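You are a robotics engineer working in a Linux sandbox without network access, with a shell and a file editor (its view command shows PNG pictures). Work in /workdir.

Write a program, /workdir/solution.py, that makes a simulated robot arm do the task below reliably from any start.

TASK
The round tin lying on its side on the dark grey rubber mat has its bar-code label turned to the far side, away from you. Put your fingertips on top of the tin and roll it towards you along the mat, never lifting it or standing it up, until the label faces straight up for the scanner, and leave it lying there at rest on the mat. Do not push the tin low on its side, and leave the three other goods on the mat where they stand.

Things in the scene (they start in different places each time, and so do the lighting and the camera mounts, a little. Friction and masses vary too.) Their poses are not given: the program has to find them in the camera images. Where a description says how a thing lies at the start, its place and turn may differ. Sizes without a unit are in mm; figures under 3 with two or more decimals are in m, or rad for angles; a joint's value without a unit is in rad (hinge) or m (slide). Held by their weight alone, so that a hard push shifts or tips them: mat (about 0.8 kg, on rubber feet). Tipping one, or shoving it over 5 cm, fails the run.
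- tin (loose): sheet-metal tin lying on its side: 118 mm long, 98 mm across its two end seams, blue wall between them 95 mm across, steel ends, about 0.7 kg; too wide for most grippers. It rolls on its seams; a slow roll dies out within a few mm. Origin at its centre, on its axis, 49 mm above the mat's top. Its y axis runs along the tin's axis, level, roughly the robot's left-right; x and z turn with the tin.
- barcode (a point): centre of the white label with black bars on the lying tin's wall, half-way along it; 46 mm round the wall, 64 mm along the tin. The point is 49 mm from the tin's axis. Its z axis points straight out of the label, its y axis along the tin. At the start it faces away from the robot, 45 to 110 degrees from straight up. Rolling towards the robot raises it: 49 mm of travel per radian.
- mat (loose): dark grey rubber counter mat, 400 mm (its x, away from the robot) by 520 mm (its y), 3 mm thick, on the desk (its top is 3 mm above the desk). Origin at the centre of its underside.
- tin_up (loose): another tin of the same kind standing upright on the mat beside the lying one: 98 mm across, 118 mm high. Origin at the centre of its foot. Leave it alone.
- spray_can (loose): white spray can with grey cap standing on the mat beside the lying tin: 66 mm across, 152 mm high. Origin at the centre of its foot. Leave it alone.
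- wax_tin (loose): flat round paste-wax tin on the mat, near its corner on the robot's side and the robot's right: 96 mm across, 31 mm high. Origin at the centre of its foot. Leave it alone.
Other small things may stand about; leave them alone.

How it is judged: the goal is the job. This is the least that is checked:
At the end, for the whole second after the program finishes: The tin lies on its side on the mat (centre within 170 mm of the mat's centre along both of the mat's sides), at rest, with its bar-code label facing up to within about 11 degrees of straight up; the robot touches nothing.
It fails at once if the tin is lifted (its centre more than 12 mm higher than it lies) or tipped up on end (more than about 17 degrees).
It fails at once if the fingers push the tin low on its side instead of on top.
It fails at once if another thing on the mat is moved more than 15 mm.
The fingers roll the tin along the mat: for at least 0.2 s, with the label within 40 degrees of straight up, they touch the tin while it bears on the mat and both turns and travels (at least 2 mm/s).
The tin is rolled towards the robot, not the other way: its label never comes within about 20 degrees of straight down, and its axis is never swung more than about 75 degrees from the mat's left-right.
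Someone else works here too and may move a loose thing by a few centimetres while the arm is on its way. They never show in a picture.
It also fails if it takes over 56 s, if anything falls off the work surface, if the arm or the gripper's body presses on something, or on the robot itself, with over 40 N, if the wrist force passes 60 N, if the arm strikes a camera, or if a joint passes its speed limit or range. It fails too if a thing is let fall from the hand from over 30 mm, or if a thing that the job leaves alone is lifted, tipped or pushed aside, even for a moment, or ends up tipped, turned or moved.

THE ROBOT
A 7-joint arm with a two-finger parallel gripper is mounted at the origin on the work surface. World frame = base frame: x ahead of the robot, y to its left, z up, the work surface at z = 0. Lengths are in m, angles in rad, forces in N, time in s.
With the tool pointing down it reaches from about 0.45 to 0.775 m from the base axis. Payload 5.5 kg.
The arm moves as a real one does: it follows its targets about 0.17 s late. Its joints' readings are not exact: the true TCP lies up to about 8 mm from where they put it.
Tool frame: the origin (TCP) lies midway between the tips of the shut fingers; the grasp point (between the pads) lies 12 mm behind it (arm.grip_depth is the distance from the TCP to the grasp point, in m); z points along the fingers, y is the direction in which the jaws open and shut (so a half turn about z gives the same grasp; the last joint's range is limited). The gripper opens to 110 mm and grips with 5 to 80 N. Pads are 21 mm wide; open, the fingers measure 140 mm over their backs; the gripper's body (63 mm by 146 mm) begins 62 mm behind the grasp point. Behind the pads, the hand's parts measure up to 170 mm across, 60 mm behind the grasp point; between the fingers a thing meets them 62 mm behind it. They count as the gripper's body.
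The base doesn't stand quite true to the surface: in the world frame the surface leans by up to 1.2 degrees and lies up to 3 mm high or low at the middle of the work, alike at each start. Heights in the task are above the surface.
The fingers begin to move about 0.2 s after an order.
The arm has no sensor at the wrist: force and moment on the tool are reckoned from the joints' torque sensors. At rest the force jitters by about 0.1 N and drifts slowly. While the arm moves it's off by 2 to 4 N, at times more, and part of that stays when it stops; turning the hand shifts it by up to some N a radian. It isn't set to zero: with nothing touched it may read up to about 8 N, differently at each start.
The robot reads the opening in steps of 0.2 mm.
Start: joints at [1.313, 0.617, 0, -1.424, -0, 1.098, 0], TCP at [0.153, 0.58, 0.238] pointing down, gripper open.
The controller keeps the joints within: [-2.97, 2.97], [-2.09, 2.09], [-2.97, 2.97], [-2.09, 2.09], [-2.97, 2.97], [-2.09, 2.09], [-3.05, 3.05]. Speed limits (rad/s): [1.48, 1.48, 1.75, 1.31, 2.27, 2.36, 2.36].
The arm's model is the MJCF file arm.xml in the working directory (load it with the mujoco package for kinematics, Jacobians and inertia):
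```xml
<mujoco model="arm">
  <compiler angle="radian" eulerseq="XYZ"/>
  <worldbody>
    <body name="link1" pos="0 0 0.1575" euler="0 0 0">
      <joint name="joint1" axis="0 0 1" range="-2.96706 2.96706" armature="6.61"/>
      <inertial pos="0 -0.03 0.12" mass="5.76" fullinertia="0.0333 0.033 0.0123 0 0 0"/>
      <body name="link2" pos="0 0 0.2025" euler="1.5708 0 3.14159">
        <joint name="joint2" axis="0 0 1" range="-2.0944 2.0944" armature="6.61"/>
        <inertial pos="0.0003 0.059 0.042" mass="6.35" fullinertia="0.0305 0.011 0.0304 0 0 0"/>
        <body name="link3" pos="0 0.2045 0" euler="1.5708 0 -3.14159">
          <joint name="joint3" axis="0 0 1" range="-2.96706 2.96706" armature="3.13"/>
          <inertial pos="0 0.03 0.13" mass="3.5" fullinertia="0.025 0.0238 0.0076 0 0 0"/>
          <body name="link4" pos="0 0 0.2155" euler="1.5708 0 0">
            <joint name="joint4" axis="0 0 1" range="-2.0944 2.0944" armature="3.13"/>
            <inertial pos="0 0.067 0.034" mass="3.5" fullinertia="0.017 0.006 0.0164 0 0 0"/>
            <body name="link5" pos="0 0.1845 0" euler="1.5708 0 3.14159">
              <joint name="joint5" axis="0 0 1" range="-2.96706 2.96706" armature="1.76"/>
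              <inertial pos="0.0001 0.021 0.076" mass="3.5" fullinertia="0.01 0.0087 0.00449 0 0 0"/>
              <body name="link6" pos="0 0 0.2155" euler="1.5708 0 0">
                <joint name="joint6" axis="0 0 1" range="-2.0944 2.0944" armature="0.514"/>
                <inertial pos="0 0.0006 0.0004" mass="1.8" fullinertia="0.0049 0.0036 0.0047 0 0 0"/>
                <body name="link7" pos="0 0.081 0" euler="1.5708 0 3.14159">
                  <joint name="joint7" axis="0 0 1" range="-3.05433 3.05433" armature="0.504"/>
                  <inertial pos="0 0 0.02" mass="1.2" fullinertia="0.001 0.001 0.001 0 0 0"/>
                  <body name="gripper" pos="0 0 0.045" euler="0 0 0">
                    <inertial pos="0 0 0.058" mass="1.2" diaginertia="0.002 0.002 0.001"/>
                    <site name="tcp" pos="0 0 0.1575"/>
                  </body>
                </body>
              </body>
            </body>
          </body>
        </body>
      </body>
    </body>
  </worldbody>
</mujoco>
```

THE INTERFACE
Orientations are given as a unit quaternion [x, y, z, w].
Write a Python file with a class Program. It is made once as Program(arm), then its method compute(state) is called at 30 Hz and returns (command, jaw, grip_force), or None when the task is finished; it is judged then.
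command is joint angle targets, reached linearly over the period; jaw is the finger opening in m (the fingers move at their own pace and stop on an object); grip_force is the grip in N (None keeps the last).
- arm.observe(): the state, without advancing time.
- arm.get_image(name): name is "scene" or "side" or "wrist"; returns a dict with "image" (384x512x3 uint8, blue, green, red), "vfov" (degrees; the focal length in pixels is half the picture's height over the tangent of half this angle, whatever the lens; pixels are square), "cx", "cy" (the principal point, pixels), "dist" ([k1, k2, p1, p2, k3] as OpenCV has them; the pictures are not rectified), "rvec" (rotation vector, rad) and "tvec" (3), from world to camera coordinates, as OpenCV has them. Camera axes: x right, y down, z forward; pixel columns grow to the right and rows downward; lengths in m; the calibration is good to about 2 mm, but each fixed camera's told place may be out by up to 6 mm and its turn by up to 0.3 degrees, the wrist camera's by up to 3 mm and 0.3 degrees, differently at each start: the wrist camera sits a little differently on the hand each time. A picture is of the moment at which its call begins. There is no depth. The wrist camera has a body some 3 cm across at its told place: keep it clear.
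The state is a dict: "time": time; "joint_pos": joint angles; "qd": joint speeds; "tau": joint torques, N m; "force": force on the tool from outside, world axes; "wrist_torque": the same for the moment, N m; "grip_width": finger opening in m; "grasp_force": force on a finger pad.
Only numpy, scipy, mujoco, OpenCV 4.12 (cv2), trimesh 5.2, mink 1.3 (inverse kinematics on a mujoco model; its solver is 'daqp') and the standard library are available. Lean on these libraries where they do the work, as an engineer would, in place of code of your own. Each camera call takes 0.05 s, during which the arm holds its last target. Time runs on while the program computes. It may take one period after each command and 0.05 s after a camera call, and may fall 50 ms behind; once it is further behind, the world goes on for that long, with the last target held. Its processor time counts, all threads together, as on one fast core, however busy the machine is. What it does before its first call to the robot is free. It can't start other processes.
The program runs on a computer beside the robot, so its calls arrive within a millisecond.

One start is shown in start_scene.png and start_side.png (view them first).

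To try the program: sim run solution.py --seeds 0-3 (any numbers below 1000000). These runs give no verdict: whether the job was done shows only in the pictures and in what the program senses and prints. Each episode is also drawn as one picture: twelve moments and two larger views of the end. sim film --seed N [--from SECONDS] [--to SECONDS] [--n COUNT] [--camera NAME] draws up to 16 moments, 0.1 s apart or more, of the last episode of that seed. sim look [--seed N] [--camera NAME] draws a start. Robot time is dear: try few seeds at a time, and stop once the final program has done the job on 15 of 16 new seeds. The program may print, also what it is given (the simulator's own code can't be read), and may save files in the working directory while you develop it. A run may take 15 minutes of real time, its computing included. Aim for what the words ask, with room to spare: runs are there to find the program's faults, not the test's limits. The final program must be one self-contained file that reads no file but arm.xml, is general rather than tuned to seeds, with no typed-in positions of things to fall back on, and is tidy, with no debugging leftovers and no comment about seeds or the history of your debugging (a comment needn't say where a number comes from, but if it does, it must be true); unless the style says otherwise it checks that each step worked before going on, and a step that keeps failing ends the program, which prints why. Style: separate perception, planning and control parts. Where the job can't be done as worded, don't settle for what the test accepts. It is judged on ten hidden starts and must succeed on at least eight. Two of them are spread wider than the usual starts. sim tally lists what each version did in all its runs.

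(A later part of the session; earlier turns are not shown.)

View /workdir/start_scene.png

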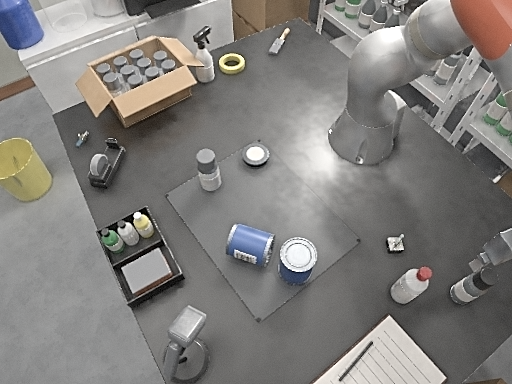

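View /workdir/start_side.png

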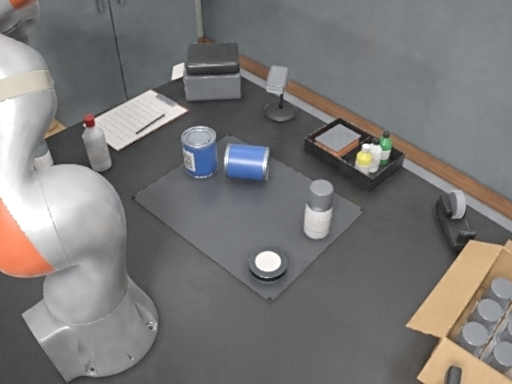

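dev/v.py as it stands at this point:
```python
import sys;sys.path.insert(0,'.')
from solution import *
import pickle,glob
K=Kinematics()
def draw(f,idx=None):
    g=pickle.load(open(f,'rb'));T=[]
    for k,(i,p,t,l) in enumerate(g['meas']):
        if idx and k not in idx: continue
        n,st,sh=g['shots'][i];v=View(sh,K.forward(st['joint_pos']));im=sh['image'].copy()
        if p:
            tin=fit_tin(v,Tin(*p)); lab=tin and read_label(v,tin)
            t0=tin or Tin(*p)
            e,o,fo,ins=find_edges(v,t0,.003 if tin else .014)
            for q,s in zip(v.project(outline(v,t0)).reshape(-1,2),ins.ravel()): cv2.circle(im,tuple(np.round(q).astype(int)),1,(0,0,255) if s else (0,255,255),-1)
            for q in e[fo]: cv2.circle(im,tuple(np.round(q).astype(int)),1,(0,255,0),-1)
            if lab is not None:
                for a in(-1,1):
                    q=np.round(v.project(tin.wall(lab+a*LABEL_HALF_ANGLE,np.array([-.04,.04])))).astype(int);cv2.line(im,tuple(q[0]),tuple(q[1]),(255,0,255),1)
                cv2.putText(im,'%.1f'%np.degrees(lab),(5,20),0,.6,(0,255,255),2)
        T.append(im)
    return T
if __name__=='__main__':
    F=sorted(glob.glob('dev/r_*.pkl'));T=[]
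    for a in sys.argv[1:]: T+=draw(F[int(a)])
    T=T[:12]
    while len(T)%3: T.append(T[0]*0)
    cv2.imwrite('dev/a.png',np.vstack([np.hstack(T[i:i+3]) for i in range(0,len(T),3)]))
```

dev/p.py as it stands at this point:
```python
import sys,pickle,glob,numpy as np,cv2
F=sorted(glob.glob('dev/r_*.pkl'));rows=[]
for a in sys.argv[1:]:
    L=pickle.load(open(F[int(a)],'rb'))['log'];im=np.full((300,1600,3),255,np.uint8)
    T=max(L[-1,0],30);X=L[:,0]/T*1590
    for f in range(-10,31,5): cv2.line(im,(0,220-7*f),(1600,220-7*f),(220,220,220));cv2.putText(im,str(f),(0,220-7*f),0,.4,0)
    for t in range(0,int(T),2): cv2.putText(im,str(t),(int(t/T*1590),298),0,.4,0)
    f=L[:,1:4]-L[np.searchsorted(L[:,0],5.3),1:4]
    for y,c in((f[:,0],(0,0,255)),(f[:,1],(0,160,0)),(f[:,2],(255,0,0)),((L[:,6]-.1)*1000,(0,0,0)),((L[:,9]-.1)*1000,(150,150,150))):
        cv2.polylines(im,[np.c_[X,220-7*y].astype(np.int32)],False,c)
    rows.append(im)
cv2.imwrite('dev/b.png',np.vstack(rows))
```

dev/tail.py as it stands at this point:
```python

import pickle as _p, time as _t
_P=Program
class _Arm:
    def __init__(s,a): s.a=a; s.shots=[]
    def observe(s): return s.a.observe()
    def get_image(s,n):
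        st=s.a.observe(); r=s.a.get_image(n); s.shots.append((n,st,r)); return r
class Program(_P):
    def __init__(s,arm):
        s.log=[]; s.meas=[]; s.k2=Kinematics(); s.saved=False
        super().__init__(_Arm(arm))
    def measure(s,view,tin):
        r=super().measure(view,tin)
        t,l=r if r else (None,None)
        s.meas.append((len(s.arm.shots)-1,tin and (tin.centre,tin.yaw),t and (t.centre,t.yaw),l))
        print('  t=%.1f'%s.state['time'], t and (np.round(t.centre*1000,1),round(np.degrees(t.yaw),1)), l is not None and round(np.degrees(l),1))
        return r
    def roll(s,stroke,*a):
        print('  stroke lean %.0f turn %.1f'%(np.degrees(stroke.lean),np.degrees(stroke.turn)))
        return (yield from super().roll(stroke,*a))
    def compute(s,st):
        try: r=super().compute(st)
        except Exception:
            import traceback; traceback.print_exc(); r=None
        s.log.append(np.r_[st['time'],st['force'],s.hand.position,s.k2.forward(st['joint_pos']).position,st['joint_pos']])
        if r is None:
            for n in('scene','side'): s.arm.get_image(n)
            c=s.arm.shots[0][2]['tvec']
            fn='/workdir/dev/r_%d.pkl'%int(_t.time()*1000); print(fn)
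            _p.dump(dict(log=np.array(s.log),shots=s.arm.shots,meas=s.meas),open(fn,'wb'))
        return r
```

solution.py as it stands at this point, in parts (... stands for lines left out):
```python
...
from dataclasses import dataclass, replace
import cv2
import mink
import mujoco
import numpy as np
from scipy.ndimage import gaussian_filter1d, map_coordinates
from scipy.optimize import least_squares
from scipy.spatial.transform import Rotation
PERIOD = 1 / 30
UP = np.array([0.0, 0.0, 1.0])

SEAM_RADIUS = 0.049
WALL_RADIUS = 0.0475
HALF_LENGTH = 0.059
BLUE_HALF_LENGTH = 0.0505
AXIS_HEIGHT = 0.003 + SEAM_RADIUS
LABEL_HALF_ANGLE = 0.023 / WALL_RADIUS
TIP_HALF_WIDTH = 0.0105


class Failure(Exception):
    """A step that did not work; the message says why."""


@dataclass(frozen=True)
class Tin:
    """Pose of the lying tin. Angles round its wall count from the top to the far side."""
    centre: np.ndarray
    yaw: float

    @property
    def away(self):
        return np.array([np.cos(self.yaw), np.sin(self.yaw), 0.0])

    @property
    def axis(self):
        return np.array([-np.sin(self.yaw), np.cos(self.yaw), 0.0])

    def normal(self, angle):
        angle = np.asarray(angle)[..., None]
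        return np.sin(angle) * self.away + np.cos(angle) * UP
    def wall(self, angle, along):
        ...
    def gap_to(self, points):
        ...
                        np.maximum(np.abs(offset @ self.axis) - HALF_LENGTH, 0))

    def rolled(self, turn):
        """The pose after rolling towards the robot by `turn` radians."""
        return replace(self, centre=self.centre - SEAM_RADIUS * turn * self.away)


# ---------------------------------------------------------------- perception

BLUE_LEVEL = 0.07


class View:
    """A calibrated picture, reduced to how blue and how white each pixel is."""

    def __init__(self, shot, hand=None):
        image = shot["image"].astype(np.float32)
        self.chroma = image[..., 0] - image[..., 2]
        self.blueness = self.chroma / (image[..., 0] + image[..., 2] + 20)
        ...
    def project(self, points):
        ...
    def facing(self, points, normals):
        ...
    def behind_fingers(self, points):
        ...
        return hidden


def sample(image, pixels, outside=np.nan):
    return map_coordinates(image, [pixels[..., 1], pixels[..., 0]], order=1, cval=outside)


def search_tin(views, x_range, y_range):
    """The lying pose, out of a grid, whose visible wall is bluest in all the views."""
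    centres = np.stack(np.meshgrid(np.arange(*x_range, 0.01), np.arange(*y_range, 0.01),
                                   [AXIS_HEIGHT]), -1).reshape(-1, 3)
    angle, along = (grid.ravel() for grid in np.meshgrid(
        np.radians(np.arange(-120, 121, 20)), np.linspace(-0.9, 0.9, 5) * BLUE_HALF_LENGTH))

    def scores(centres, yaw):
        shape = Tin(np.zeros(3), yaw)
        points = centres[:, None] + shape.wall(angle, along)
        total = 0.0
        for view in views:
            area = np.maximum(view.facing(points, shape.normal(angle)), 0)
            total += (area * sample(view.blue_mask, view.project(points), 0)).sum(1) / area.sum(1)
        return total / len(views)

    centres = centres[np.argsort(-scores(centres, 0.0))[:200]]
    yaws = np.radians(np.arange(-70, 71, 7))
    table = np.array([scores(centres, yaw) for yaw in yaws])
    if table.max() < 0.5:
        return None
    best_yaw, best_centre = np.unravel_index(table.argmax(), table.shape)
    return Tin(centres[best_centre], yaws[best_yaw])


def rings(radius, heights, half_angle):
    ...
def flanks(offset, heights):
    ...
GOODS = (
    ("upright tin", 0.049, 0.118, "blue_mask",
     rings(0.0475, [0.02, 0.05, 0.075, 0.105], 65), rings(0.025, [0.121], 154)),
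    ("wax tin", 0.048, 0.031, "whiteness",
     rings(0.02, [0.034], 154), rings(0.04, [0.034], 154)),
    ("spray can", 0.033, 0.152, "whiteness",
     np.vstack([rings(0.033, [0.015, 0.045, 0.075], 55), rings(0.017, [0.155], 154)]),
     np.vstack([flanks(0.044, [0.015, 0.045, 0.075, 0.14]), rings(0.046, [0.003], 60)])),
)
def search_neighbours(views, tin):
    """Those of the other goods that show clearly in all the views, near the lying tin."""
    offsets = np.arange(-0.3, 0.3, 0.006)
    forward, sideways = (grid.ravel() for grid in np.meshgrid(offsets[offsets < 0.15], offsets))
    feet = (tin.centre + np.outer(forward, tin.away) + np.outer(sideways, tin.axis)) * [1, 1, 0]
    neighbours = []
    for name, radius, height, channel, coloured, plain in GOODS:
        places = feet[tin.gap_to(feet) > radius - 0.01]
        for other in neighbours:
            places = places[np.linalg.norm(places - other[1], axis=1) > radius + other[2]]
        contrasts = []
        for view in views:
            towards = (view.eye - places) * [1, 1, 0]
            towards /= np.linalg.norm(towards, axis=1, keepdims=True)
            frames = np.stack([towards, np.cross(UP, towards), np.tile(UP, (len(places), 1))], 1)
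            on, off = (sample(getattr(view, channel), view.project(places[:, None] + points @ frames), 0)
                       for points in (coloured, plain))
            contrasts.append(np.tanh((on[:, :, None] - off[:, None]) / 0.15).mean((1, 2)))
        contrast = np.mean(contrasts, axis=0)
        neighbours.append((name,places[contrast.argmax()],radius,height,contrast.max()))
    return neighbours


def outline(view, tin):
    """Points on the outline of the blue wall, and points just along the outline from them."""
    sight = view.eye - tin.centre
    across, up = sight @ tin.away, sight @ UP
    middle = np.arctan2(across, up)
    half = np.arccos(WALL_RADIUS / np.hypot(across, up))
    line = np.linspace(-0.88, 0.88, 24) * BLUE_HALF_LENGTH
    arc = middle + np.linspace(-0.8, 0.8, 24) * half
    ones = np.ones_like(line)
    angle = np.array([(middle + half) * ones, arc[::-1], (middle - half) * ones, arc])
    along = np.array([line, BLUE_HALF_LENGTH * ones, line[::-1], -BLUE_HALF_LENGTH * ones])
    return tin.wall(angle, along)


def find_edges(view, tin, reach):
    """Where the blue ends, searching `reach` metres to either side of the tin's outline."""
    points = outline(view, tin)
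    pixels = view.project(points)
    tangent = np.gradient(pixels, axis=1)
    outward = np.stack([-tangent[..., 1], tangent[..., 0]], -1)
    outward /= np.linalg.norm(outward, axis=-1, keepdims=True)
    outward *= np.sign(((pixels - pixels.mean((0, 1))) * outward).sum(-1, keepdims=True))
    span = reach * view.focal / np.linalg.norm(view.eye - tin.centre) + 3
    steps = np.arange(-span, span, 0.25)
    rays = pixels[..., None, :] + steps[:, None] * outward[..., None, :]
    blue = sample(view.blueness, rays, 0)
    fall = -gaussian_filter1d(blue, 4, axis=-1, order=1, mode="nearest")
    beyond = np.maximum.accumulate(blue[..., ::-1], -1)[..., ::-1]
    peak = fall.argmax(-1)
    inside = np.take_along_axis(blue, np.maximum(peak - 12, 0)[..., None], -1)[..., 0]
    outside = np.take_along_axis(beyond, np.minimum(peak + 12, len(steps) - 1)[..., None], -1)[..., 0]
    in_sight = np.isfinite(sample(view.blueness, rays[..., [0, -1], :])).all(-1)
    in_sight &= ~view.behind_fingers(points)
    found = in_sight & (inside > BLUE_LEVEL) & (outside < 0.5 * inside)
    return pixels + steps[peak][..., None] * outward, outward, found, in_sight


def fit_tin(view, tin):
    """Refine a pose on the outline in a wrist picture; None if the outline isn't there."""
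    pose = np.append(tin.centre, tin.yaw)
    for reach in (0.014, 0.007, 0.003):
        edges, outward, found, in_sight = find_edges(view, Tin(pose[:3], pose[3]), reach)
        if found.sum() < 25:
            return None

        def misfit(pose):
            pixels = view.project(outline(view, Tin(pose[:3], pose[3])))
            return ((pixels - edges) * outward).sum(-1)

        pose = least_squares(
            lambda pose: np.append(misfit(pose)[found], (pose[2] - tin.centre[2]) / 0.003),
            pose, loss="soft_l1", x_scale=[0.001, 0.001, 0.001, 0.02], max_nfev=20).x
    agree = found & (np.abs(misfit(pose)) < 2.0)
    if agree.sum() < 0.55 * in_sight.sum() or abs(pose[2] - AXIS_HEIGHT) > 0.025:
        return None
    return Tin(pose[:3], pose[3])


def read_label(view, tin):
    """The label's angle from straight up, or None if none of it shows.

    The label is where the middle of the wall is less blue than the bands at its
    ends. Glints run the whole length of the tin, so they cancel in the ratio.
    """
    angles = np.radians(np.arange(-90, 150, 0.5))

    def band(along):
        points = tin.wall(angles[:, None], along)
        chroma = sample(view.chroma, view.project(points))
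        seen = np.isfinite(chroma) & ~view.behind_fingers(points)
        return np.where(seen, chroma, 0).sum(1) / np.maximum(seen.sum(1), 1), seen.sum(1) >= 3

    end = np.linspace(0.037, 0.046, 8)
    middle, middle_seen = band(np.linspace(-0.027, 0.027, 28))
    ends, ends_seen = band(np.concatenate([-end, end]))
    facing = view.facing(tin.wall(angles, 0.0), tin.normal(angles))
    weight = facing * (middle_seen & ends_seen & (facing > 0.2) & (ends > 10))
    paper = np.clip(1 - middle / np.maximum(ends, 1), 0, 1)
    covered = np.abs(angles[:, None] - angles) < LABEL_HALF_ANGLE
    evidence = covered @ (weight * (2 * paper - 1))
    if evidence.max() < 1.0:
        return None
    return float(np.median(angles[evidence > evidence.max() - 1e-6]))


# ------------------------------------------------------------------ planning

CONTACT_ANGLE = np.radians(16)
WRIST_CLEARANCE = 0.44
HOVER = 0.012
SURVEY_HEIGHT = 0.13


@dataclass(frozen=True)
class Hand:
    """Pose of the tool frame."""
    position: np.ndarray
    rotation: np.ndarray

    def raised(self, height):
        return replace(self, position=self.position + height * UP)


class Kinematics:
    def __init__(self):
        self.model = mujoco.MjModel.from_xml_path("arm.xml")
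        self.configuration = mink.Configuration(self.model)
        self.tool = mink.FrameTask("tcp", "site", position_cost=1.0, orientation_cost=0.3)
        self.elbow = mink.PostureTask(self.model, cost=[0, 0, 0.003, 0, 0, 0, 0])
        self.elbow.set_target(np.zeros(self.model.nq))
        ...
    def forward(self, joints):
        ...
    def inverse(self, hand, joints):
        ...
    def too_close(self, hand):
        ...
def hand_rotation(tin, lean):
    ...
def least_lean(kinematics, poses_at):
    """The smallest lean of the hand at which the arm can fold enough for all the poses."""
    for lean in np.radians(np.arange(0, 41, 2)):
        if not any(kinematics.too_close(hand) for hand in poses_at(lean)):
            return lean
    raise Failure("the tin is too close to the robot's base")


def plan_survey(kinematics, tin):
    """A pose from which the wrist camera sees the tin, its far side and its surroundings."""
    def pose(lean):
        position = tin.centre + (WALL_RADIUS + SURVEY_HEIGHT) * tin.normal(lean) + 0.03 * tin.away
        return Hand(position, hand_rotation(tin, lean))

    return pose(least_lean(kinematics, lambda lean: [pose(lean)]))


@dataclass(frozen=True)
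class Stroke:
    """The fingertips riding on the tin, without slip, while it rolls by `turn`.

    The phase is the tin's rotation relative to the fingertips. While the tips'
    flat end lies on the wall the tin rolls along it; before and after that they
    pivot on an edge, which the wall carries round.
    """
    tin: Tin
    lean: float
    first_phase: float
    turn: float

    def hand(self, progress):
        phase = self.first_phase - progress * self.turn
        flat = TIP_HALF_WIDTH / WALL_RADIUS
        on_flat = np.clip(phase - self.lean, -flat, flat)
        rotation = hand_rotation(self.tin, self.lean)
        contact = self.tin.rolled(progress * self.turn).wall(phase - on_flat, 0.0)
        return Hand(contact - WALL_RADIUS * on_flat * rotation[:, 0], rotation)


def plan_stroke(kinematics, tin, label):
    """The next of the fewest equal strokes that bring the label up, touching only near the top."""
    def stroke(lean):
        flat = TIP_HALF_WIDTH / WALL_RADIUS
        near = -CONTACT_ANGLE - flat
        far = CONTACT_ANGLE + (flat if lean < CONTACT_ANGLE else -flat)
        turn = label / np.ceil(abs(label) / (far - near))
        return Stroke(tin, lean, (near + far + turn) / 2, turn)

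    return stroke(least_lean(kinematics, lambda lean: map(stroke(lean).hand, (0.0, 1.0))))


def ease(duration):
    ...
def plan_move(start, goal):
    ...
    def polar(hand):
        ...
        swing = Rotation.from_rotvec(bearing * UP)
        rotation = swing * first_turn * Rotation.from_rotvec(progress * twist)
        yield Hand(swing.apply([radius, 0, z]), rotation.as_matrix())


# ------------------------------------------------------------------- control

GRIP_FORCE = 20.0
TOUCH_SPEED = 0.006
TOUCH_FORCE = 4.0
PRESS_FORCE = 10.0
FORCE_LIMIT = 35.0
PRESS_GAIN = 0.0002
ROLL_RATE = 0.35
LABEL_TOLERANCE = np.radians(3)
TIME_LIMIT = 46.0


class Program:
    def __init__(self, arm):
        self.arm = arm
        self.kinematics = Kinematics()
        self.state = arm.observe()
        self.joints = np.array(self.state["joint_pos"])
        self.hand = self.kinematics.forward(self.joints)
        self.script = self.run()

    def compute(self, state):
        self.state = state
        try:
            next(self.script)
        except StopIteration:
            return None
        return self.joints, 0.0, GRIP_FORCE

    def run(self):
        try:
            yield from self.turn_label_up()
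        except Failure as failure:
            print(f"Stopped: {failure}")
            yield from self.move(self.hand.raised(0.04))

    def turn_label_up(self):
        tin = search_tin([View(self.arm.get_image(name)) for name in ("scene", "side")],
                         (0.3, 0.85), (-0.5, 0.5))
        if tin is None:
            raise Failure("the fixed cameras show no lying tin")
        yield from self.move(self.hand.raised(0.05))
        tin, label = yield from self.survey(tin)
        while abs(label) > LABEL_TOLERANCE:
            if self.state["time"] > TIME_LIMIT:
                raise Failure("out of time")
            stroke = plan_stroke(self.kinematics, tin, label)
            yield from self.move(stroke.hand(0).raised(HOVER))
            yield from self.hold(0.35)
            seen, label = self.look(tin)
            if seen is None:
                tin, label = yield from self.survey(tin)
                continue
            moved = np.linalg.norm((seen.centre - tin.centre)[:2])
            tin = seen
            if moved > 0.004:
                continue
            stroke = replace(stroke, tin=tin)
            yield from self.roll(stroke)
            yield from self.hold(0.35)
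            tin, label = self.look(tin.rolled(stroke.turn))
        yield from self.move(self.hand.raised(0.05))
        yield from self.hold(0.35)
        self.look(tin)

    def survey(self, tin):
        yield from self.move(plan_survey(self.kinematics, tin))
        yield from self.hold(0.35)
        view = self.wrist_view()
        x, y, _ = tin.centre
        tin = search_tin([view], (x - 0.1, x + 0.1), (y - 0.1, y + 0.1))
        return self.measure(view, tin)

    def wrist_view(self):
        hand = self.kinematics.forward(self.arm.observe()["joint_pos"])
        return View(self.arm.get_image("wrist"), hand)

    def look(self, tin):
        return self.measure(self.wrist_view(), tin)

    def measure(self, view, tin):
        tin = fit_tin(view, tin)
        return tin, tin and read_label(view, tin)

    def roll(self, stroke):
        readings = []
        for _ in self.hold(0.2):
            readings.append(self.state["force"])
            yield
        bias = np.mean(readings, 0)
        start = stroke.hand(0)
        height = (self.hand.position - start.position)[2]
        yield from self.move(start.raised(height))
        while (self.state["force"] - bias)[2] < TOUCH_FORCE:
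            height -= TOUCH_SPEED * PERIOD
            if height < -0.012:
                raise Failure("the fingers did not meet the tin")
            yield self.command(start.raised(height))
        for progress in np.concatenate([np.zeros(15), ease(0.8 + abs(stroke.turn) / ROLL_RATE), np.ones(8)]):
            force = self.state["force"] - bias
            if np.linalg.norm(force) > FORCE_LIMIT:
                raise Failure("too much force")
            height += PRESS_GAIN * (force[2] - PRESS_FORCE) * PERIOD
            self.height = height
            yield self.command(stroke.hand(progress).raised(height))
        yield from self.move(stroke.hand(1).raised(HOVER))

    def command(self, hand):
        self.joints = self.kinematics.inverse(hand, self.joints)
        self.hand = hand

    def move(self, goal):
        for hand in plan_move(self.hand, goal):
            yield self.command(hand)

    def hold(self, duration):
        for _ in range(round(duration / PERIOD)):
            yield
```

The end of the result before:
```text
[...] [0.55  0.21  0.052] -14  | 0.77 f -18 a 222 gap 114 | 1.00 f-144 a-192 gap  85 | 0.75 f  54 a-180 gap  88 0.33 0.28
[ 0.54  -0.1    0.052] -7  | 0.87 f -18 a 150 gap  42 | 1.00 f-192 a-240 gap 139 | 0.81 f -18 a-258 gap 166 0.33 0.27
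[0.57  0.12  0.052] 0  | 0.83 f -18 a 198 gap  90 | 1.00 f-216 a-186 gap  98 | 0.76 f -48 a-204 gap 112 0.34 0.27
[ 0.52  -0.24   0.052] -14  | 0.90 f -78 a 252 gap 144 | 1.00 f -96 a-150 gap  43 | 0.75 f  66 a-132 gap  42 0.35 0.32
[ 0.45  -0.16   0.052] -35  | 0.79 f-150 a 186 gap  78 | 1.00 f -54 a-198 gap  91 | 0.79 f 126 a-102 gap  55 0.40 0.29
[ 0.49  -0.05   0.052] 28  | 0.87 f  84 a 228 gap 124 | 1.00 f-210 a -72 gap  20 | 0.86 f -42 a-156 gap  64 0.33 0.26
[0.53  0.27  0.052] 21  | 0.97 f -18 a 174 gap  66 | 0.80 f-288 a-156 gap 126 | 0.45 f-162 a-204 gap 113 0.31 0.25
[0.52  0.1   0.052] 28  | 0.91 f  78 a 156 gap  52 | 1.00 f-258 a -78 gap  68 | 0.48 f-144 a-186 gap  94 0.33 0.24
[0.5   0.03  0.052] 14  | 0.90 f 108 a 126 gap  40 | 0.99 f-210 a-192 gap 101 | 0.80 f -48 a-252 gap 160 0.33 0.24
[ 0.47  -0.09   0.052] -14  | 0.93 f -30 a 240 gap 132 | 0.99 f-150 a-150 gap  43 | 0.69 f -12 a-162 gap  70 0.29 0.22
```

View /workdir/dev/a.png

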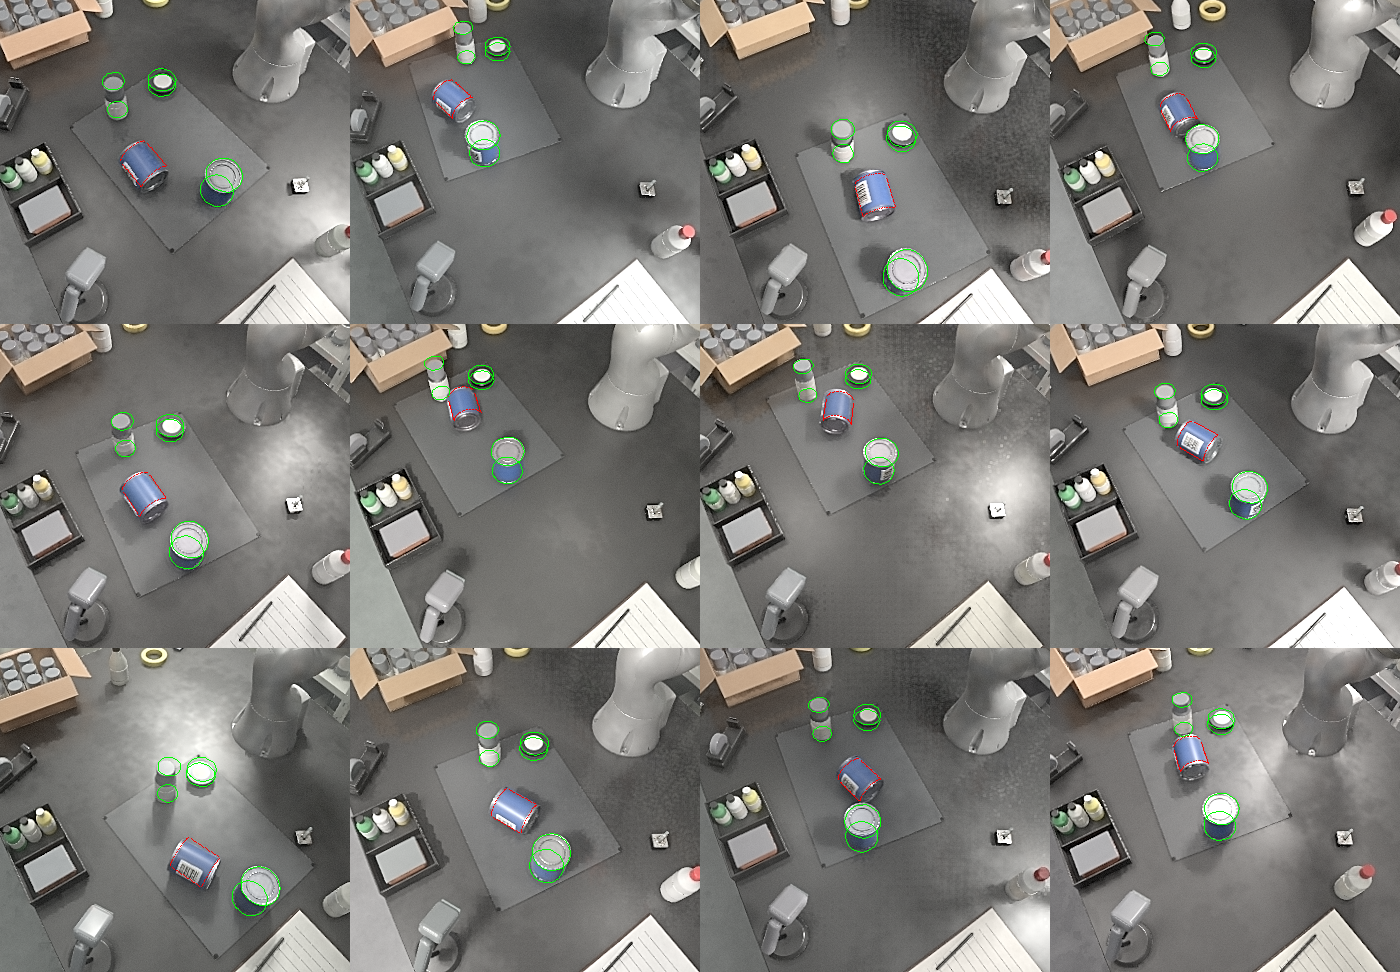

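```bash
cd /workdir; python - <<'E'
s=open('solution.py').read()
def rep(a,b):
    global s
    assert s.count(a)==1,a
    s=s.replace(a,b)
rep('''# ---------------------------------------------------------------- perception
''','''@dataclass(frozen=True)
class Neighbour:
    """One of the other goods, as an upright cylinder."""
    name: str
    foot: np.ndarray
    radius: float
    height: float

    def gap_to(self, points):
        level = np.linalg.norm((points - self.foot)[..., :2], axis=-1) - self.radius
        return np.maximum(level, points[..., 2] - MAT_TOP - self.height)


@dataclass(frozen=True)
class Hand:
    """Pose of the tool frame."""
    position: np.ndarray
    rotation: np.ndarray

    def raised(self, height):
        return replace(self, position=self.position + height * UP)


# ---------------------------------------------------------------- perception
''')
rep('''@dataclass(frozen=True)
class Hand:
    """Pose of the tool frame."""
    position: np.ndarray
    rotation: np.ndarray

    def raised(self, height):
        return replace(self, position=self.position + height * UP)


class Kinematics''','class Kinematics')
rep("AXIS_HEIGHT = 0.003 + SEAM_RADIUS","MAT_TOP = 0.003\nAXIS_HEIGHT = MAT_TOP + SEAM_RADIUS")
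rep("def search_tin(views, x_range, y_range):","def search_tin(views, x_range, y_range, yaw_range):")
rep("scores(centres, 0.0)","scores(centres, np.mean(yaw_range))")
rep("np.radians(np.arange(-70, 71, 7))","np.arange(*yaw_range, 0.1)")
rep("table.max() < 0.5","table.max() < 0.4")
rep("other[1], axis=1) > radius + other[2]]","other.foot, axis=1) > radius + other.radius]")
rep('''        neighbours.append((name,places[contrast.argmax()],radius,height,contrast.max()))
''','''        if contrast.max() > 0.6:
            neighbours.append(Neighbour(name, places[contrast.argmax()], radius, height))
''')
rep("show clearly in all the views, near","show clearly near")
rep('''            on, off = (sample(getattr(view, channel), view.project(places[:, None] + points @ frames), 0)
                       for points in (coloured, plain))
''','''            image = getattr(view, channel)
            on, off = (sample(image, view.project(places[:, None] + points @ frames), 0)
                       for points in (coloured, plain))
''')
rep('''    """Points on the outline of the blue wall, and points just along the outline from them."""''','''    """Points on the blue wall's outline: far line, left arc, near line and right arc."""''')
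rep('''    beyond = np.maximum.accumulate(blue[..., ::-1], -1)[..., ::-1]
    peak = fall.argmax(-1)
    inside = np.take_along_axis(blue, np.maximum(peak - 12, 0)[..., None], -1)[..., 0]
    outside = np.take_along_axis(beyond, np.minimum(peak + 12, len(steps) - 1)[..., None], -1)[..., 0]
''','''    peak = fall.argmax(-1)
    either_side = np.clip(peak[..., None] + [-12, 12], 0, len(steps) - 1)
    bluest_beyond = np.maximum.accumulate(blue[..., ::-1], -1)[..., ::-1]
    inside = np.take_along_axis(blue, either_side, -1)[..., 0]
    outside = np.take_along_axis(bluest_beyond, either_side, -1)[..., 1]
''')
rep("(0.014, 0.007, 0.003)","(0.014, 0.01, 0.006, 0.003)")
rep('''HOVER = 0.012
SURVEY_HEIGHT = 0.13
''','''HAND_UNDERSIDE = np.array([[x, y, -0.072] for x in (-0.032, 0, 0.032)
                           for y in np.linspace(-0.085, 0.085, 9)])
HAND_CLEARANCE = 0.012
POSITION_ERROR = 0.005
''')
rep("def plan_survey(kinematics, tin):","def plan_survey(kinematics, tin, height):")
rep("SURVEY_HEIGHT) * tin","height) * tin")
rep('''    turn: float

''','''    turn: float
    along: float = 0.0

''')
rep("wall(phase - on_flat, 0.0)","wall(phase - on_flat, self.along)")
a=s.index("\n\ndef plan_stroke");b=s.index("def ease")
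s=s[:a]+'''
    def hand_gap(self, neighbours):
        """Least distance from the gripper's body to the other goods, up to HAND_CLEARANCE."""
        body = np.array([hand.position + HAND_UNDERSIDE @ hand.rotation.T
                         for hand in map(self.hand, np.linspace(0, 1, 7))])
        return min([HAND_CLEARANCE] + [other.gap_to(body).min() for other in neighbours])


def check_lane(tin, label, neighbours):
    """Refuse to roll the tin into one of the other goods."""
    for other in neighbours:
        gap = min(tin.rolled(turn).gap_to(other.foot) for turn in np.linspace(0, label, 12))
        if gap < other.radius - POSITION_ERROR:
            raise Failure(f"the {other.name} stands in the tin's way")


def plan_stroke(kinematics, tin, label, neighbours):
    """The next of the fewest equal strokes that bring the label up, touching only near the top."""
    def leaning(lean):
        flat = TIP_HALF_WIDTH / WALL_RADIUS
        near = -CONTACT_ANGLE - flat
        far = CONTACT_ANGLE + (flat if lean < CONTACT_ANGLE else -flat)
        turn = label / np.ceil(abs(label) / (far - near))
        return Stroke(tin, lean, (near + far + turn) / 2, turn)

    check_lane(tin, label, neighbours)
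    central = leaning(least_lean(kinematics, lambda lean: map(leaning(lean).hand, (0.0, 1.0))))
    stroke = max((replace(central, along=along) for along in (0.0, 0.02, -0.02)),
                 key=lambda stroke: stroke.hand_gap(neighbours))
    if stroke.hand_gap(neighbours) < 0:
        raise Failure("there is no room for the hand between the other goods")
    return stroke


'''+s[b:]
a=s.index("GRIP_FORCE = 20.0")
s=s[:a]+'''GRIP_FORCE = 20.0
SETTLE_TIME = 0.35
SURVEY_HEIGHTS = (0.13, 0.17, 0.21)
HOVER = 0.012
OVERTRAVEL = 0.010
TOUCH_SPEED = 0.006
TOUCH_FORCE = 4.0
PRESS_FORCE = 12.0
PRESS_GAIN = 0.0002  # m/s per N
FORCE_LIMIT = 35.0
ROLL_RATE = 0.35  # rad/s
ALIGN_TOLERANCE = 0.004
LABEL_AIM = np.radians(3)
LABEL_TOLERANCE = np.radians(5)
HIDDEN_LABEL = np.radians(110)
MAX_SETBACKS = 4
LAST_STROKE_TIME = 44.0


class Program:
    """Each step is a generator that yields once per control period."""

    def __init__(self, arm):
        self.arm = arm
        self.kinematics = Kinematics()
        self.state = arm.observe()
        self.joints = np.array(self.state["joint_pos"])
        self.hand = self.kinematics.forward(self.joints)
        self.force_bias = np.zeros(3)
        self.tin = None
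        self.label = None
        self.neighbours = []
        self.script = self.run()

    def compute(self, state):
        self.state = state
        try:
            next(self.script)
        except StopIteration:
            return None
        return self.joints, 0.0, GRIP_FORCE

    def run(self):
        try:
            yield from self.turn_label_up()
            print(f"Done: the label is {np.degrees(self.label):.1f} degrees from straight up")
        except Failure as failure:
            print(f"Stopped: {failure}")
            yield from self.move(self.hand.raised(0.04))
            yield from self.hold(SETTLE_TIME)

    def turn_label_up(self):
        self.find_goods()
        yield from self.move(self.hand.raised(0.05))
        yield from self.survey()
        setbacks = 0
        while not self.label_within(LABEL_TOLERANCE):
            while not self.label_within(LABEL_AIM):
                if self.state["time"] > LAST_STROKE_TIME:
                    raise Failure("there is no time for another stroke")
                problem = yield from self.take_stroke()
                if problem:
                    print(f"Setback: {problem}")
                    setbacks += 1
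                    if setbacks == MAX_SETBACKS:
                        raise Failure(f"{setbacks} strokes went wrong; in the last, {problem}")
                    yield from self.survey()
            yield from self.survey()

    def label_within(self, tolerance):
        return self.label is not None and abs(self.label) <= tolerance

    # Looking

    def find_goods(self):
        for _ in range(3):
            views = [View(self.arm.get_image(name)) for name in ("scene", "side")]
            self.tin = search_tin(views, (0.3, 0.85), (-0.5, 0.5), (-1.2, 1.2))
            if self.tin:
                self.neighbours = search_neighbours(views, self.tin)
                return
        raise Failure("the fixed cameras show no lying tin")

    def survey(self):
        """Find the tin afresh from above, in case it has been moved."""
        (x, y, _), yaw = self.tin.centre, self.tin.yaw
        for height in SURVEY_HEIGHTS:
            yield from self.move(plan_survey(self.kinematics, self.tin, height))
            yield from self.hold(SETTLE_TIME)
            view = self.wrist_view()
            guess = search_tin([view], (x - 0.1, x + 0.1), (y - 0.1, y + 0.1),
                               (yaw - 0.4, yaw + 0.45))
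            if guess and self.measure(view, guess):
                return
        raise Failure("the wrist camera cannot find the tin")

    def wrist_view(self):
        hand = self.kinematics.forward(self.arm.observe()["joint_pos"])
        return View(self.arm.get_image("wrist"), hand)

    def measure(self, view, guess):
        """Update the tin's pose and the label's angle; False if the tin isn't near the guess."""
        tin = fit_tin(view, guess)
        if tin:
            self.tin, self.label = tin, read_label(view, tin)
        return tin is not None

    def tin_still_at(self, tin):
        return (self.measure(self.wrist_view(), tin)
                and abs((self.tin.centre - tin.centre) @ tin.away) < ALIGN_TOLERANCE)

    # Rolling

    def next_stroke(self):
        label = HIDDEN_LABEL if self.label is None else self.label
        return plan_stroke(self.kinematics, self.tin, label, self.neighbours)

    def take_stroke(self):
        """Press on the tin, roll it one stroke and let go. Returns what went wrong, if anything."""
        stroke = self.next_stroke()
        yield from self.move(stroke.hand(0).raised(HOVER))
        yield from self.hold(SETTLE_TIME)
        if not self.tin_still_at(stroke.tin):
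            return "the tin moved before the fingers reached it"
        yield from self.zero_force()
        offset = yield from self.press(stroke.hand(0))
        if offset is None:
            yield from self.move(stroke.hand(0).raised(HOVER))
            return "the fingers did not come to rest on the tin"
        if not self.tin_still_at(stroke.tin):
            yield from self.move(self.hand.raised(HOVER))
            return "the tin moved as the fingers came down"
        yield from self.roll(stroke, offset)
        yield from self.move(self.hand.raised(HOVER))
        yield from self.hold(SETTLE_TIME)
        if not self.measure(self.wrist_view(), stroke.tin.rolled(stroke.turn)):
            return "the tin did not end where the stroke should leave it"
        travel = (stroke.tin.centre - self.tin.centre) @ stroke.tin.away
        if abs(travel - SEAM_RADIUS * stroke.turn) > 2 * ALIGN_TOLERANCE:
            return "the tin did not follow the fingers"
        if self.label is None:
            return "the label is still out of sight"
        return None

    def zero_force(self):
        readings = []
        for _ in range(6):
            yield
            readings.append(self.state["force"])
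        self.force_bias = np.mean(readings, axis=0)

    def pressure(self):
        """How hard the fingertips press down."""
        force = self.state["force"] - self.force_bias
        if np.linalg.norm(force) > FORCE_LIMIT:
            raise Failure(f"the hand met a force of {np.linalg.norm(force):.0f} N")
        return force[2]

    def press(self, contact):
        """Come down on the tin. Returns the height over `contact` at which the force holds."""
        offset, steady = HOVER, 0
        for _ in self.hold(5.5):
            pressure = self.pressure()
            steady = steady + 1 if abs(pressure - PRESS_FORCE) < 4 else 0
            if steady == 8:
                return offset
            speed = TOUCH_SPEED if pressure < TOUCH_FORCE else PRESS_GAIN * (PRESS_FORCE - pressure)
            offset -= speed * PERIOD
            if offset < -OVERTRAVEL:
                break
            yield self.command(contact.raised(offset))
        return None

    def roll(self, stroke, offset):
        """Follow the stroke while the height is trimmed to keep the force, and come to rest."""
        for progress in np.append(ease(0.8 + abs(stroke.turn) / ROLL_RATE), np.ones(8)):
            offset -= PRESS_GAIN * (PRESS_FORCE - self.pressure()) * PERIOD
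            yield self.command(stroke.hand(progress).raised(offset))

    # Moving

    def command(self, hand):
        self.joints = self.kinematics.inverse(hand, self.joints)
        self.hand = hand

    def move(self, goal):
        for hand in plan_move(self.hand, goal):
            yield self.command(hand)

    def hold(self, duration):
        for _ in range(round(duration / PERIOD)):
            yield
'''
open('solution.py','w').write(s)
t=open('dev/tail.py').read()
t=t.replace("t,l=r if r else (None,None)","t,l=(s.tin,s.label) if r else (None,None)")
t=t.replace("print('  t=%.1f'%s.state['time'], t and (np.round(t.centre*1000,1),round(np.degrees(t.yaw),1)), l is not None and round(np.degrees(l),1))",
"print('  t=%.1f'%s.state['time'], t and '%s %.1f'%(np.round(t.centre*1000,1),np.degrees(t.yaw)), l is not None and round(np.degrees(l),1), '' if len(s.meas)>1 else 'coarse %s %.0f nb %d'%(np.round(s.c0.centre*1000),np.degrees(s.c0.yaw),len(s.neighbours)))")
t=t.replace("    def roll(","    def find_goods(s):\n        super().find_goods(); s.c0=s.tin\n    def roll(")
t=t.replace("turn %.1f'%(np.degrees(stroke.lean),np.degrees(stroke.turn))","turn %.1f along %.2f off %.1f'%(np.degrees(stroke.lean),np.degrees(stroke.turn),stroke.along,a[0]*1e3)")
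open('dev/tail.py','w').write(t)
E
cat solution.py dev/tail.py > dev/run.py; sim run dev/run.py --seeds 3,6,7 || true
```

```text
seed 3: ran (19.57 s, 0.24 s of it while the program computed)
  peaks (forces smoothed over 0.04 s; joint_speed as a share of its limit): {'wrist_N': 0.98, 'joint_speed': 0.55}
  printed:
      t=5.5 [ 520.1 -240.6   53.6] -15.5 False coarse [ 520. -240.   52.] -17 nb 3
      t=7.2 None False 
    Setback: the tin moved before the fingers reached it
      t=8.8 [ 519.9 -240.4   52.9] -15.8 False 
      t=10.5 None False 
    Setback: the tin moved before the fingers reached it
      t=12.1 [ 520.  -240.4   53.4] -15.7 False 
      t=13.8 None False 
    Setback: the tin moved before the fingers reached it
      t=15.4 [ 520.  -240.4   53. ] -15.8 False 
      t=17.1 None False 
    Setback: the tin moved before the fingers reached it
    Stopped: 4 strokes went wrong; in the last, the tin moved before the fingers reached it
    /workdir/dev/r_1799216482403.pkl
seed 6: ran (25.81 s, 0.21 s of it while the program computed)
  peaks (forces smoothed over 0.04 s; joint_speed as a share of its limit): {'wrist_N': 22.53, 'joint_speed': 0.54}
  printed:
      t=5.3 [ 451.8 -169.2   53.4] -33.3 93.0 coarse [ 450. -160.   52.] -34 nb 3
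      t=7.0 [ 453.2 -170.6   55.5] -34.5 90.5 
      t=9.9 [ 453.2 -170.6   55.4] -34.2 90.5 
      stroke lean 4 turn 46.5 along 0.00 off 0.4
      t=14.1 [ 420.8 -148.3   56. ] -34.5 43.5 
      t=15.2 [ 420.4 -148.    55.9] -34.4 43.5 
      t=18.6 [ 420.6 -148.1   55.8] -34.3 43.5 
      stroke lean 10 turn 43.5 along 0.00 off -2.0
      t=22.7 [ 390.4 -127.3   56.3] -34.4 -0.5 
      t=24.4 [ 389.4 -125.8   54.5] -34.4 0.0 
    Done: the label is 0.0 degrees from straight up
    /workdir/dev/r_1799216492430.pkl
seed 7: ran (23.56 s, 0.16 s of it while the program computed)
  peaks (forces smoothed over 0.04 s; joint_speed as a share of its limit): {'wrist_N': 1.14, 'joint_speed': 0.49}
  printed:
      t=4.3 None False coarse [520. 100.  52.] 23 nb 2
      t=5.4 [525.1  95.3  54.4] 26.1 100.0 
      t=7.2 None False 
    Setback: the tin moved before the fingers reached it
      t=8.8 None False 
      t=10.0 [521.4  93.4  55.3] 27.4 False 
      t=11.8 None False 
    Setback: the tin moved before the fingers reached it
      t=13.5 None False 
      t=14.6 [525.1  95.3  54. ] 25.7 100.0 
      t=16.4 None False 
    Setback: the tin moved before the fingers reached it
      t=18.1 None False 
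      t=19.2 [521.6  93.5  55.3] 27.1 False 
      t=21.0 None False 
    Setback: the tin moved before the fingers reached it
    Stopped: 4 strokes went wrong; in the last, the tin moved before the fingers reached it
    /workdir/dev/r_1799216488563.pkl
seed 3 drawn, picture: /workdir/pics/film_17_3.png
seed 6 drawn, picture: /workdir/pics/film_17_6.png
seed 7 drawn, picture: /workdir/pics/film_17_7.png
3 run
```

```bash
cd /workdir; python - <<'E'
import sys,glob;sys.path.insert(0,'dev')
from v import *
F=sorted(glob.glob('dev/r_*.pkl'))
T=draw(F[-3],[0,1])+draw(F[-2],[0,1,2,3])+draw(F[-1],[0,1,5])
cv2.imwrite('dev/a.png',np.vstack([np.hstack(T[i:i+3]) for i in range(0,len(T),3)]))
E
python dev/p.py -1
```

View /workdir/dev/a.png

View /workdir/dev/b.png

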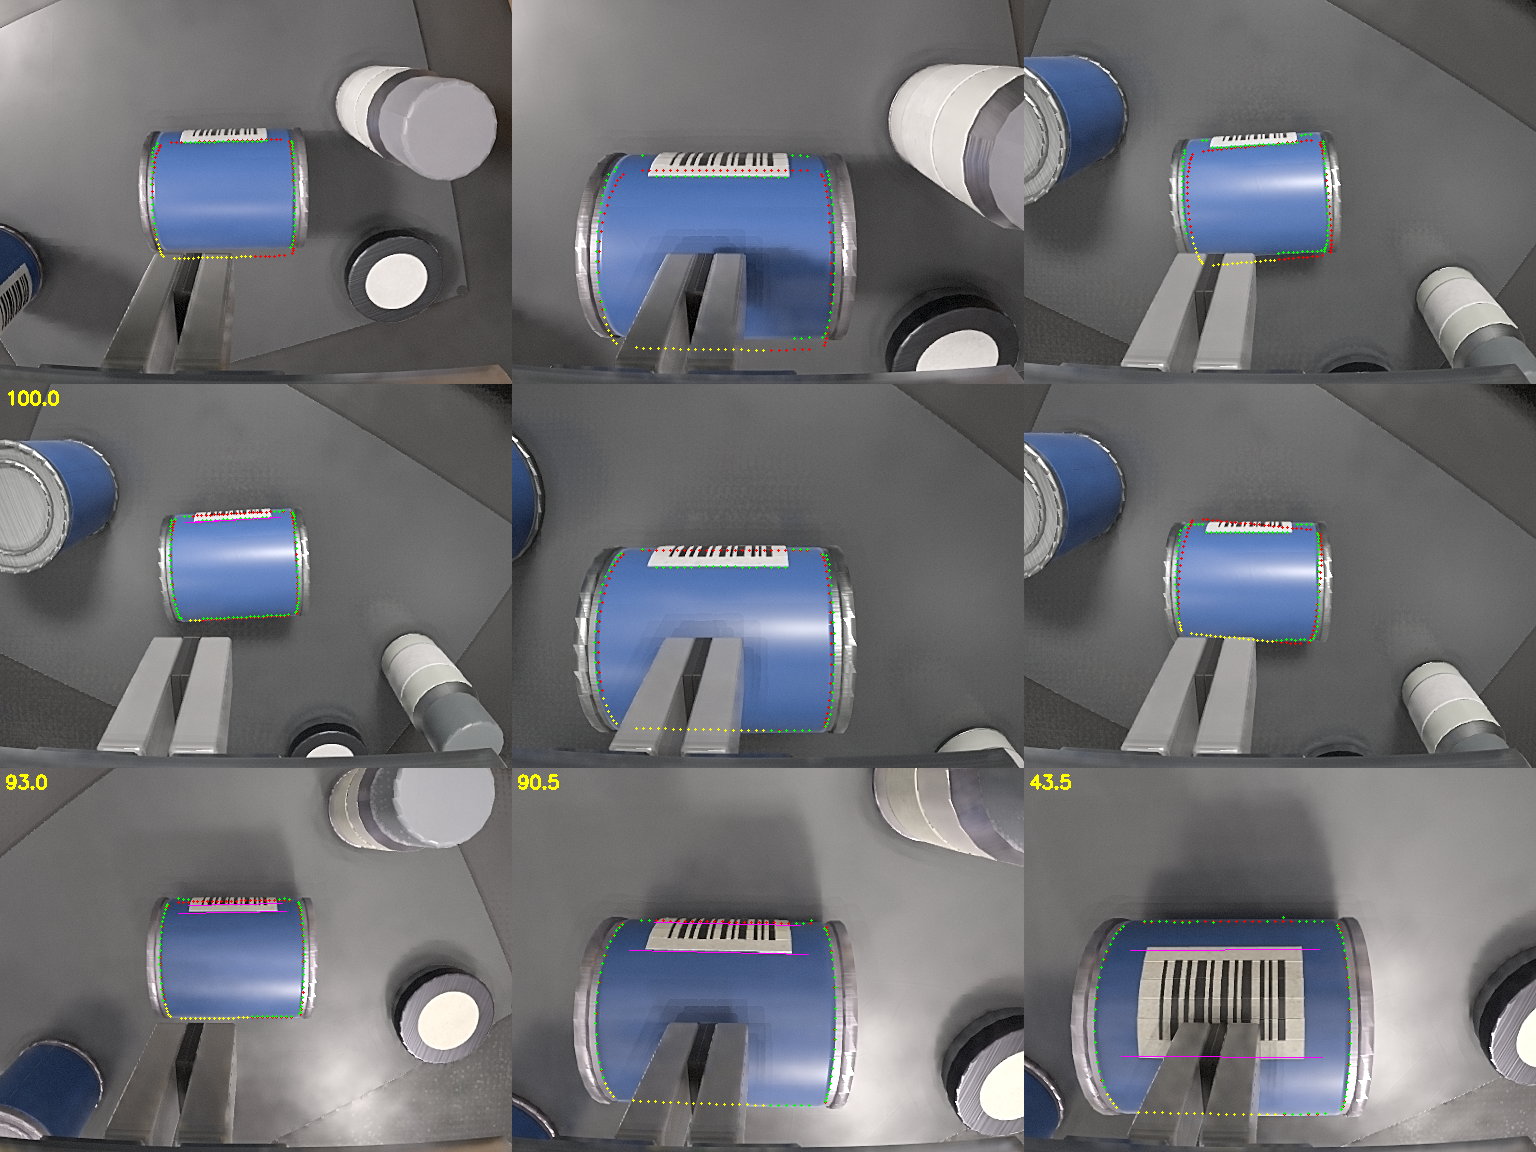

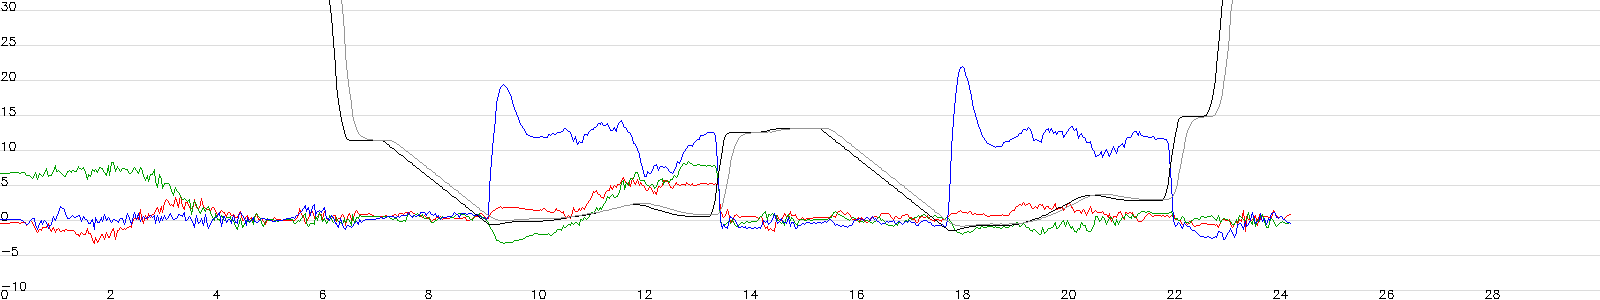

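```bash
cd /workdir; python - <<'E'
s=open('solution.py').read()
def rep(a,b):
    global s
    assert s.count(a)==1,a
    s=s.replace(a,b)
rep("BLUE_LEVEL = 0.07\n","""BLUE_LEVEL = 0.07
# Places along the tin where the wall is blue all the way round, clear of the label.
END_BANDS = np.concatenate([np.linspace(-0.046, -0.037, 8), np.linspace(0.037, 0.046, 8)])
""")
rep('''    line = np.linspace(-0.88, 0.88, 24) * BLUE_HALF_LENGTH
    arc = middle + np.linspace(-0.8, 0.8, 24) * half
    ones = np.ones_like(line)
''','''    arc = middle + np.linspace(-0.75, 0.75, len(END_BANDS)) * half
    ones = np.ones_like(arc)
''')
rep("np.array([line, BLUE_HALF_LENGTH * ones, line[::-1], -BLUE_HALF_LENGTH * ones])","np.array([END_BANDS, BLUE_HALF_LENGTH * ones, END_BANDS[::-1], -BLUE_HALF_LENGTH * ones])")
rep("    end = np.linspace(0.037, 0.046, 8)\n","")
rep("band(np.concatenate([-end, end]))","band(END_BANDS)")
rep("found.sum() < 25","found.sum() < 18")
rep('''        if not self.tin_still_at(stroke.tin):
            return "the tin moved before the fingers reached it"
''','''        if not self.measure(self.wrist_view(), stroke.tin):
            return "the tin was not under the fingers"
        if self.label_within(LABEL_AIM):
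            return None
        stroke = self.next_stroke()
        yield from self.move(stroke.hand(0).raised(HOVER))
''')
rep('''        for _ in range(6):
            yield
            readings''','''        yield from self.hold(0.2)
        for _ in range(5):
            yield
            readings''')
rep('''    def pressure(self):
        """How hard the fingertips press down."""''','''    def contact_force(self):''')
rep("        return force[2]\n","        return force\n")
rep("pressure = self.pressure()","pressure = self.contact_force()[2]")
rep('''        """Follow the stroke while the height is trimmed to keep the force, and come to rest."""
''','''        """Follow the stroke to rest, keeping the press and yielding along the tin's axis."""
        along = stroke.along
''')
rep('''            offset -= PRESS_GAIN * (PRESS_FORCE - self.pressure()) * PERIOD
            yield self.command(stroke.hand(progress).raised(offset))''','''            force = self.contact_force()
            offset += PRESS_GAIN * (force[2] - PRESS_FORCE) * PERIOD
            along += PRESS_GAIN * (force @ stroke.tin.axis) * PERIOD
            yield self.command(replace(stroke, along=along).hand(progress).raised(offset))''')
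rep("TOUCH_SPEED = 0.006","TOUCH_SPEED = 0.005")
rep("self.hold(5.5)","self.hold(6.0)")
rep("LAST_STROKE_TIME = 44.0","LAST_STROKE_TIME = 42.0")
open('solution.py','w').write(s)
E
cat > dev/rob.py <<'E'
import sys;sys.path.insert(0,'.')
from solution import *
import pickle,glob
K=Kinematics();rng=np.random.default_rng(0)
for f in sorted(glob.glob('dev/r_*.pkl'))[int(sys.argv[1]):]:
    g=pickle.load(open(f,'rb'));print(f)
    for i,p,t,l in g['meas'][:int(sys.argv[2])]:
        n,st,sh=g['shots'][i];v=View(sh,K.forward(st['joint_pos']))
        t0=fit_tin(v,Tin(*p))
        if t0 is None: print('  FAIL');continue
        e,o,fo,ins=find_edges(v,t0,.003);m=((v.project(outline(v,t0))-e)*o).sum(-1);ag=(fo&(abs(m)<2))
        R=[fit_tin(v,Tin(t0.centre+rng.uniform(-1,1,3)*[.008,.008,.003],t0.yaw+rng.uniform(-.15,.15))) for _ in range(12)]
        err=[np.linalg.norm(r.centre-t0.centre) for r in R if r];l=read_label(v,t0)
        print('  ',(t0.centre*1e3).round(1),'%.1f'%np.degrees(t0.yaw),l and round(np.degrees(l),1),ag.sum(1),'%.2f'%(ag.sum()/ins.sum()),'ok',len(err),'maxerr %.1f'%(1e3*max(err)))
E
python dev/rob.py 0 7
```

```text
dev/r_1799216067872.pkl
   [ 581.6 -182.7   53.2] 19.5 80.5 [16  9  8 16] 0.91 ok 12 maxerr 0.2
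dev/r_1799216141481.pkl
   [ 581.8 -182.3   53.6] 19.7 80.5 [16 12  8 16] 0.98 ok 12 maxerr 0.4
   [ 582.3 -183.    54.6] 19.8 80.5 [16 10  8 16] 0.94 ok 12 maxerr 0.1
   [ 549.7 -194.8   53.8] 19.2 40.5 [16 14  8 14] 0.93 ok 12 maxerr 0.0
   [ 549.7 -194.6   54.2] 19.8 40.5 [14 10  8 15] 0.89 ok 12 maxerr 0.1
   [ 516.7 -206.5   53.9] 19.1 -0.5 [16 14  8 14] 0.93 ok 12 maxerr 0.0
   [ 516.7 -206.3   53.5] 19.2 -0.5 [16 14  8 16] 0.96 ok 12 maxerr 0.1
dev/r_1799216482403.pkl
   [ 527.8 -242.8   53.3] -15.8 93.5 [16 11  8 16] 0.96 ok 12 maxerr 0.2
   [ 527.9 -243.2   53.9] -15.9 93.5 [16 13  8 16] 1.00 ok 12 maxerr 0.0
   [ 527.7 -242.8   53. ] -15.8 93.5 [16 13  8 16] 0.98 ok 12 maxerr 0.2
   [ 528.  -243.3   54.1] -15.8 93.5 [16 13  8 16] 1.00 ok 12 maxerr 0.0
   [ 528.  -242.8   53.4] -15.8 93.5 [16 14  8 16] 1.00 ok 12 maxerr 0.2
   [ 528.  -243.3   54.1] -15.8 93.5 [16 13  8 16] 1.00 ok 12 maxerr 0.0
   [ 528.  -242.8   53.3] -15.7 93.5 [16 13  8 16] 0.98 ok 12 maxerr 0.2
dev/r_1799216488563.pkl
   [526.4  95.8  56.4] 26.0 98.0 [15 11  8 16] 0.96 ok 12 maxerr 0.3
   [526.   95.6  55.5] 25.9 98.5 [16 15 15 16] 0.97 ok 12 maxerr 0.5
   [527.   95.8  57.8] 26.1 97.5 [16 13  8 16] 1.00 ok 12 maxerr 0.0
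   [526.2  95.7  56.4] 26.1 98.0 [16 11  8 16] 0.98 ok 12 maxerr 0.3
   [525.9  95.6  55.2] 26.0 98.0 [16 15 16 15] 0.97 ok 12 maxerr 0.5
   [527.   95.8  57.7] 26.1 97.5 [15 13  8 16] 0.98 ok 12 maxerr 0.1
   [526.2  95.6  56.9] 26.1 98.5 [16 12  8 16] 0.98 ok 12 maxerr 0.4
dev/r_1799216492430.pkl
   [ 453.2 -169.9   54.2] -34.5 90.5 [16 14  8 15] 0.98 ok 12 maxerr 0.2
   [ 453.3 -170.7   55.6] -34.6 90.0 [14 13  8 16] 0.96 ok 12 maxerr 0.0
   [ 453.5 -170.8   55.5] -34.4 90.5 [10 13  8 16] 0.89 ok 12 maxerr 0.0
   [ 420.9 -148.3   56.1] -34.6 43.5 [16 16 12 16] 1.00 ok 12 maxerr 0.0
   [ 420.6 -148.1   55.8] -34.6 43.0 [16 14  8 16] 1.00 ok 12 maxerr 0.0
   [ 420.8 -148.2   55.8] -34.5 43.5 [14 14  8 16] 0.96 ok 12 maxerr 0.0
   [ 390.5 -127.4   56.4] -34.4 -0.5 [16 16 12 16] 1.00 ok 12 maxerr 0.0
```

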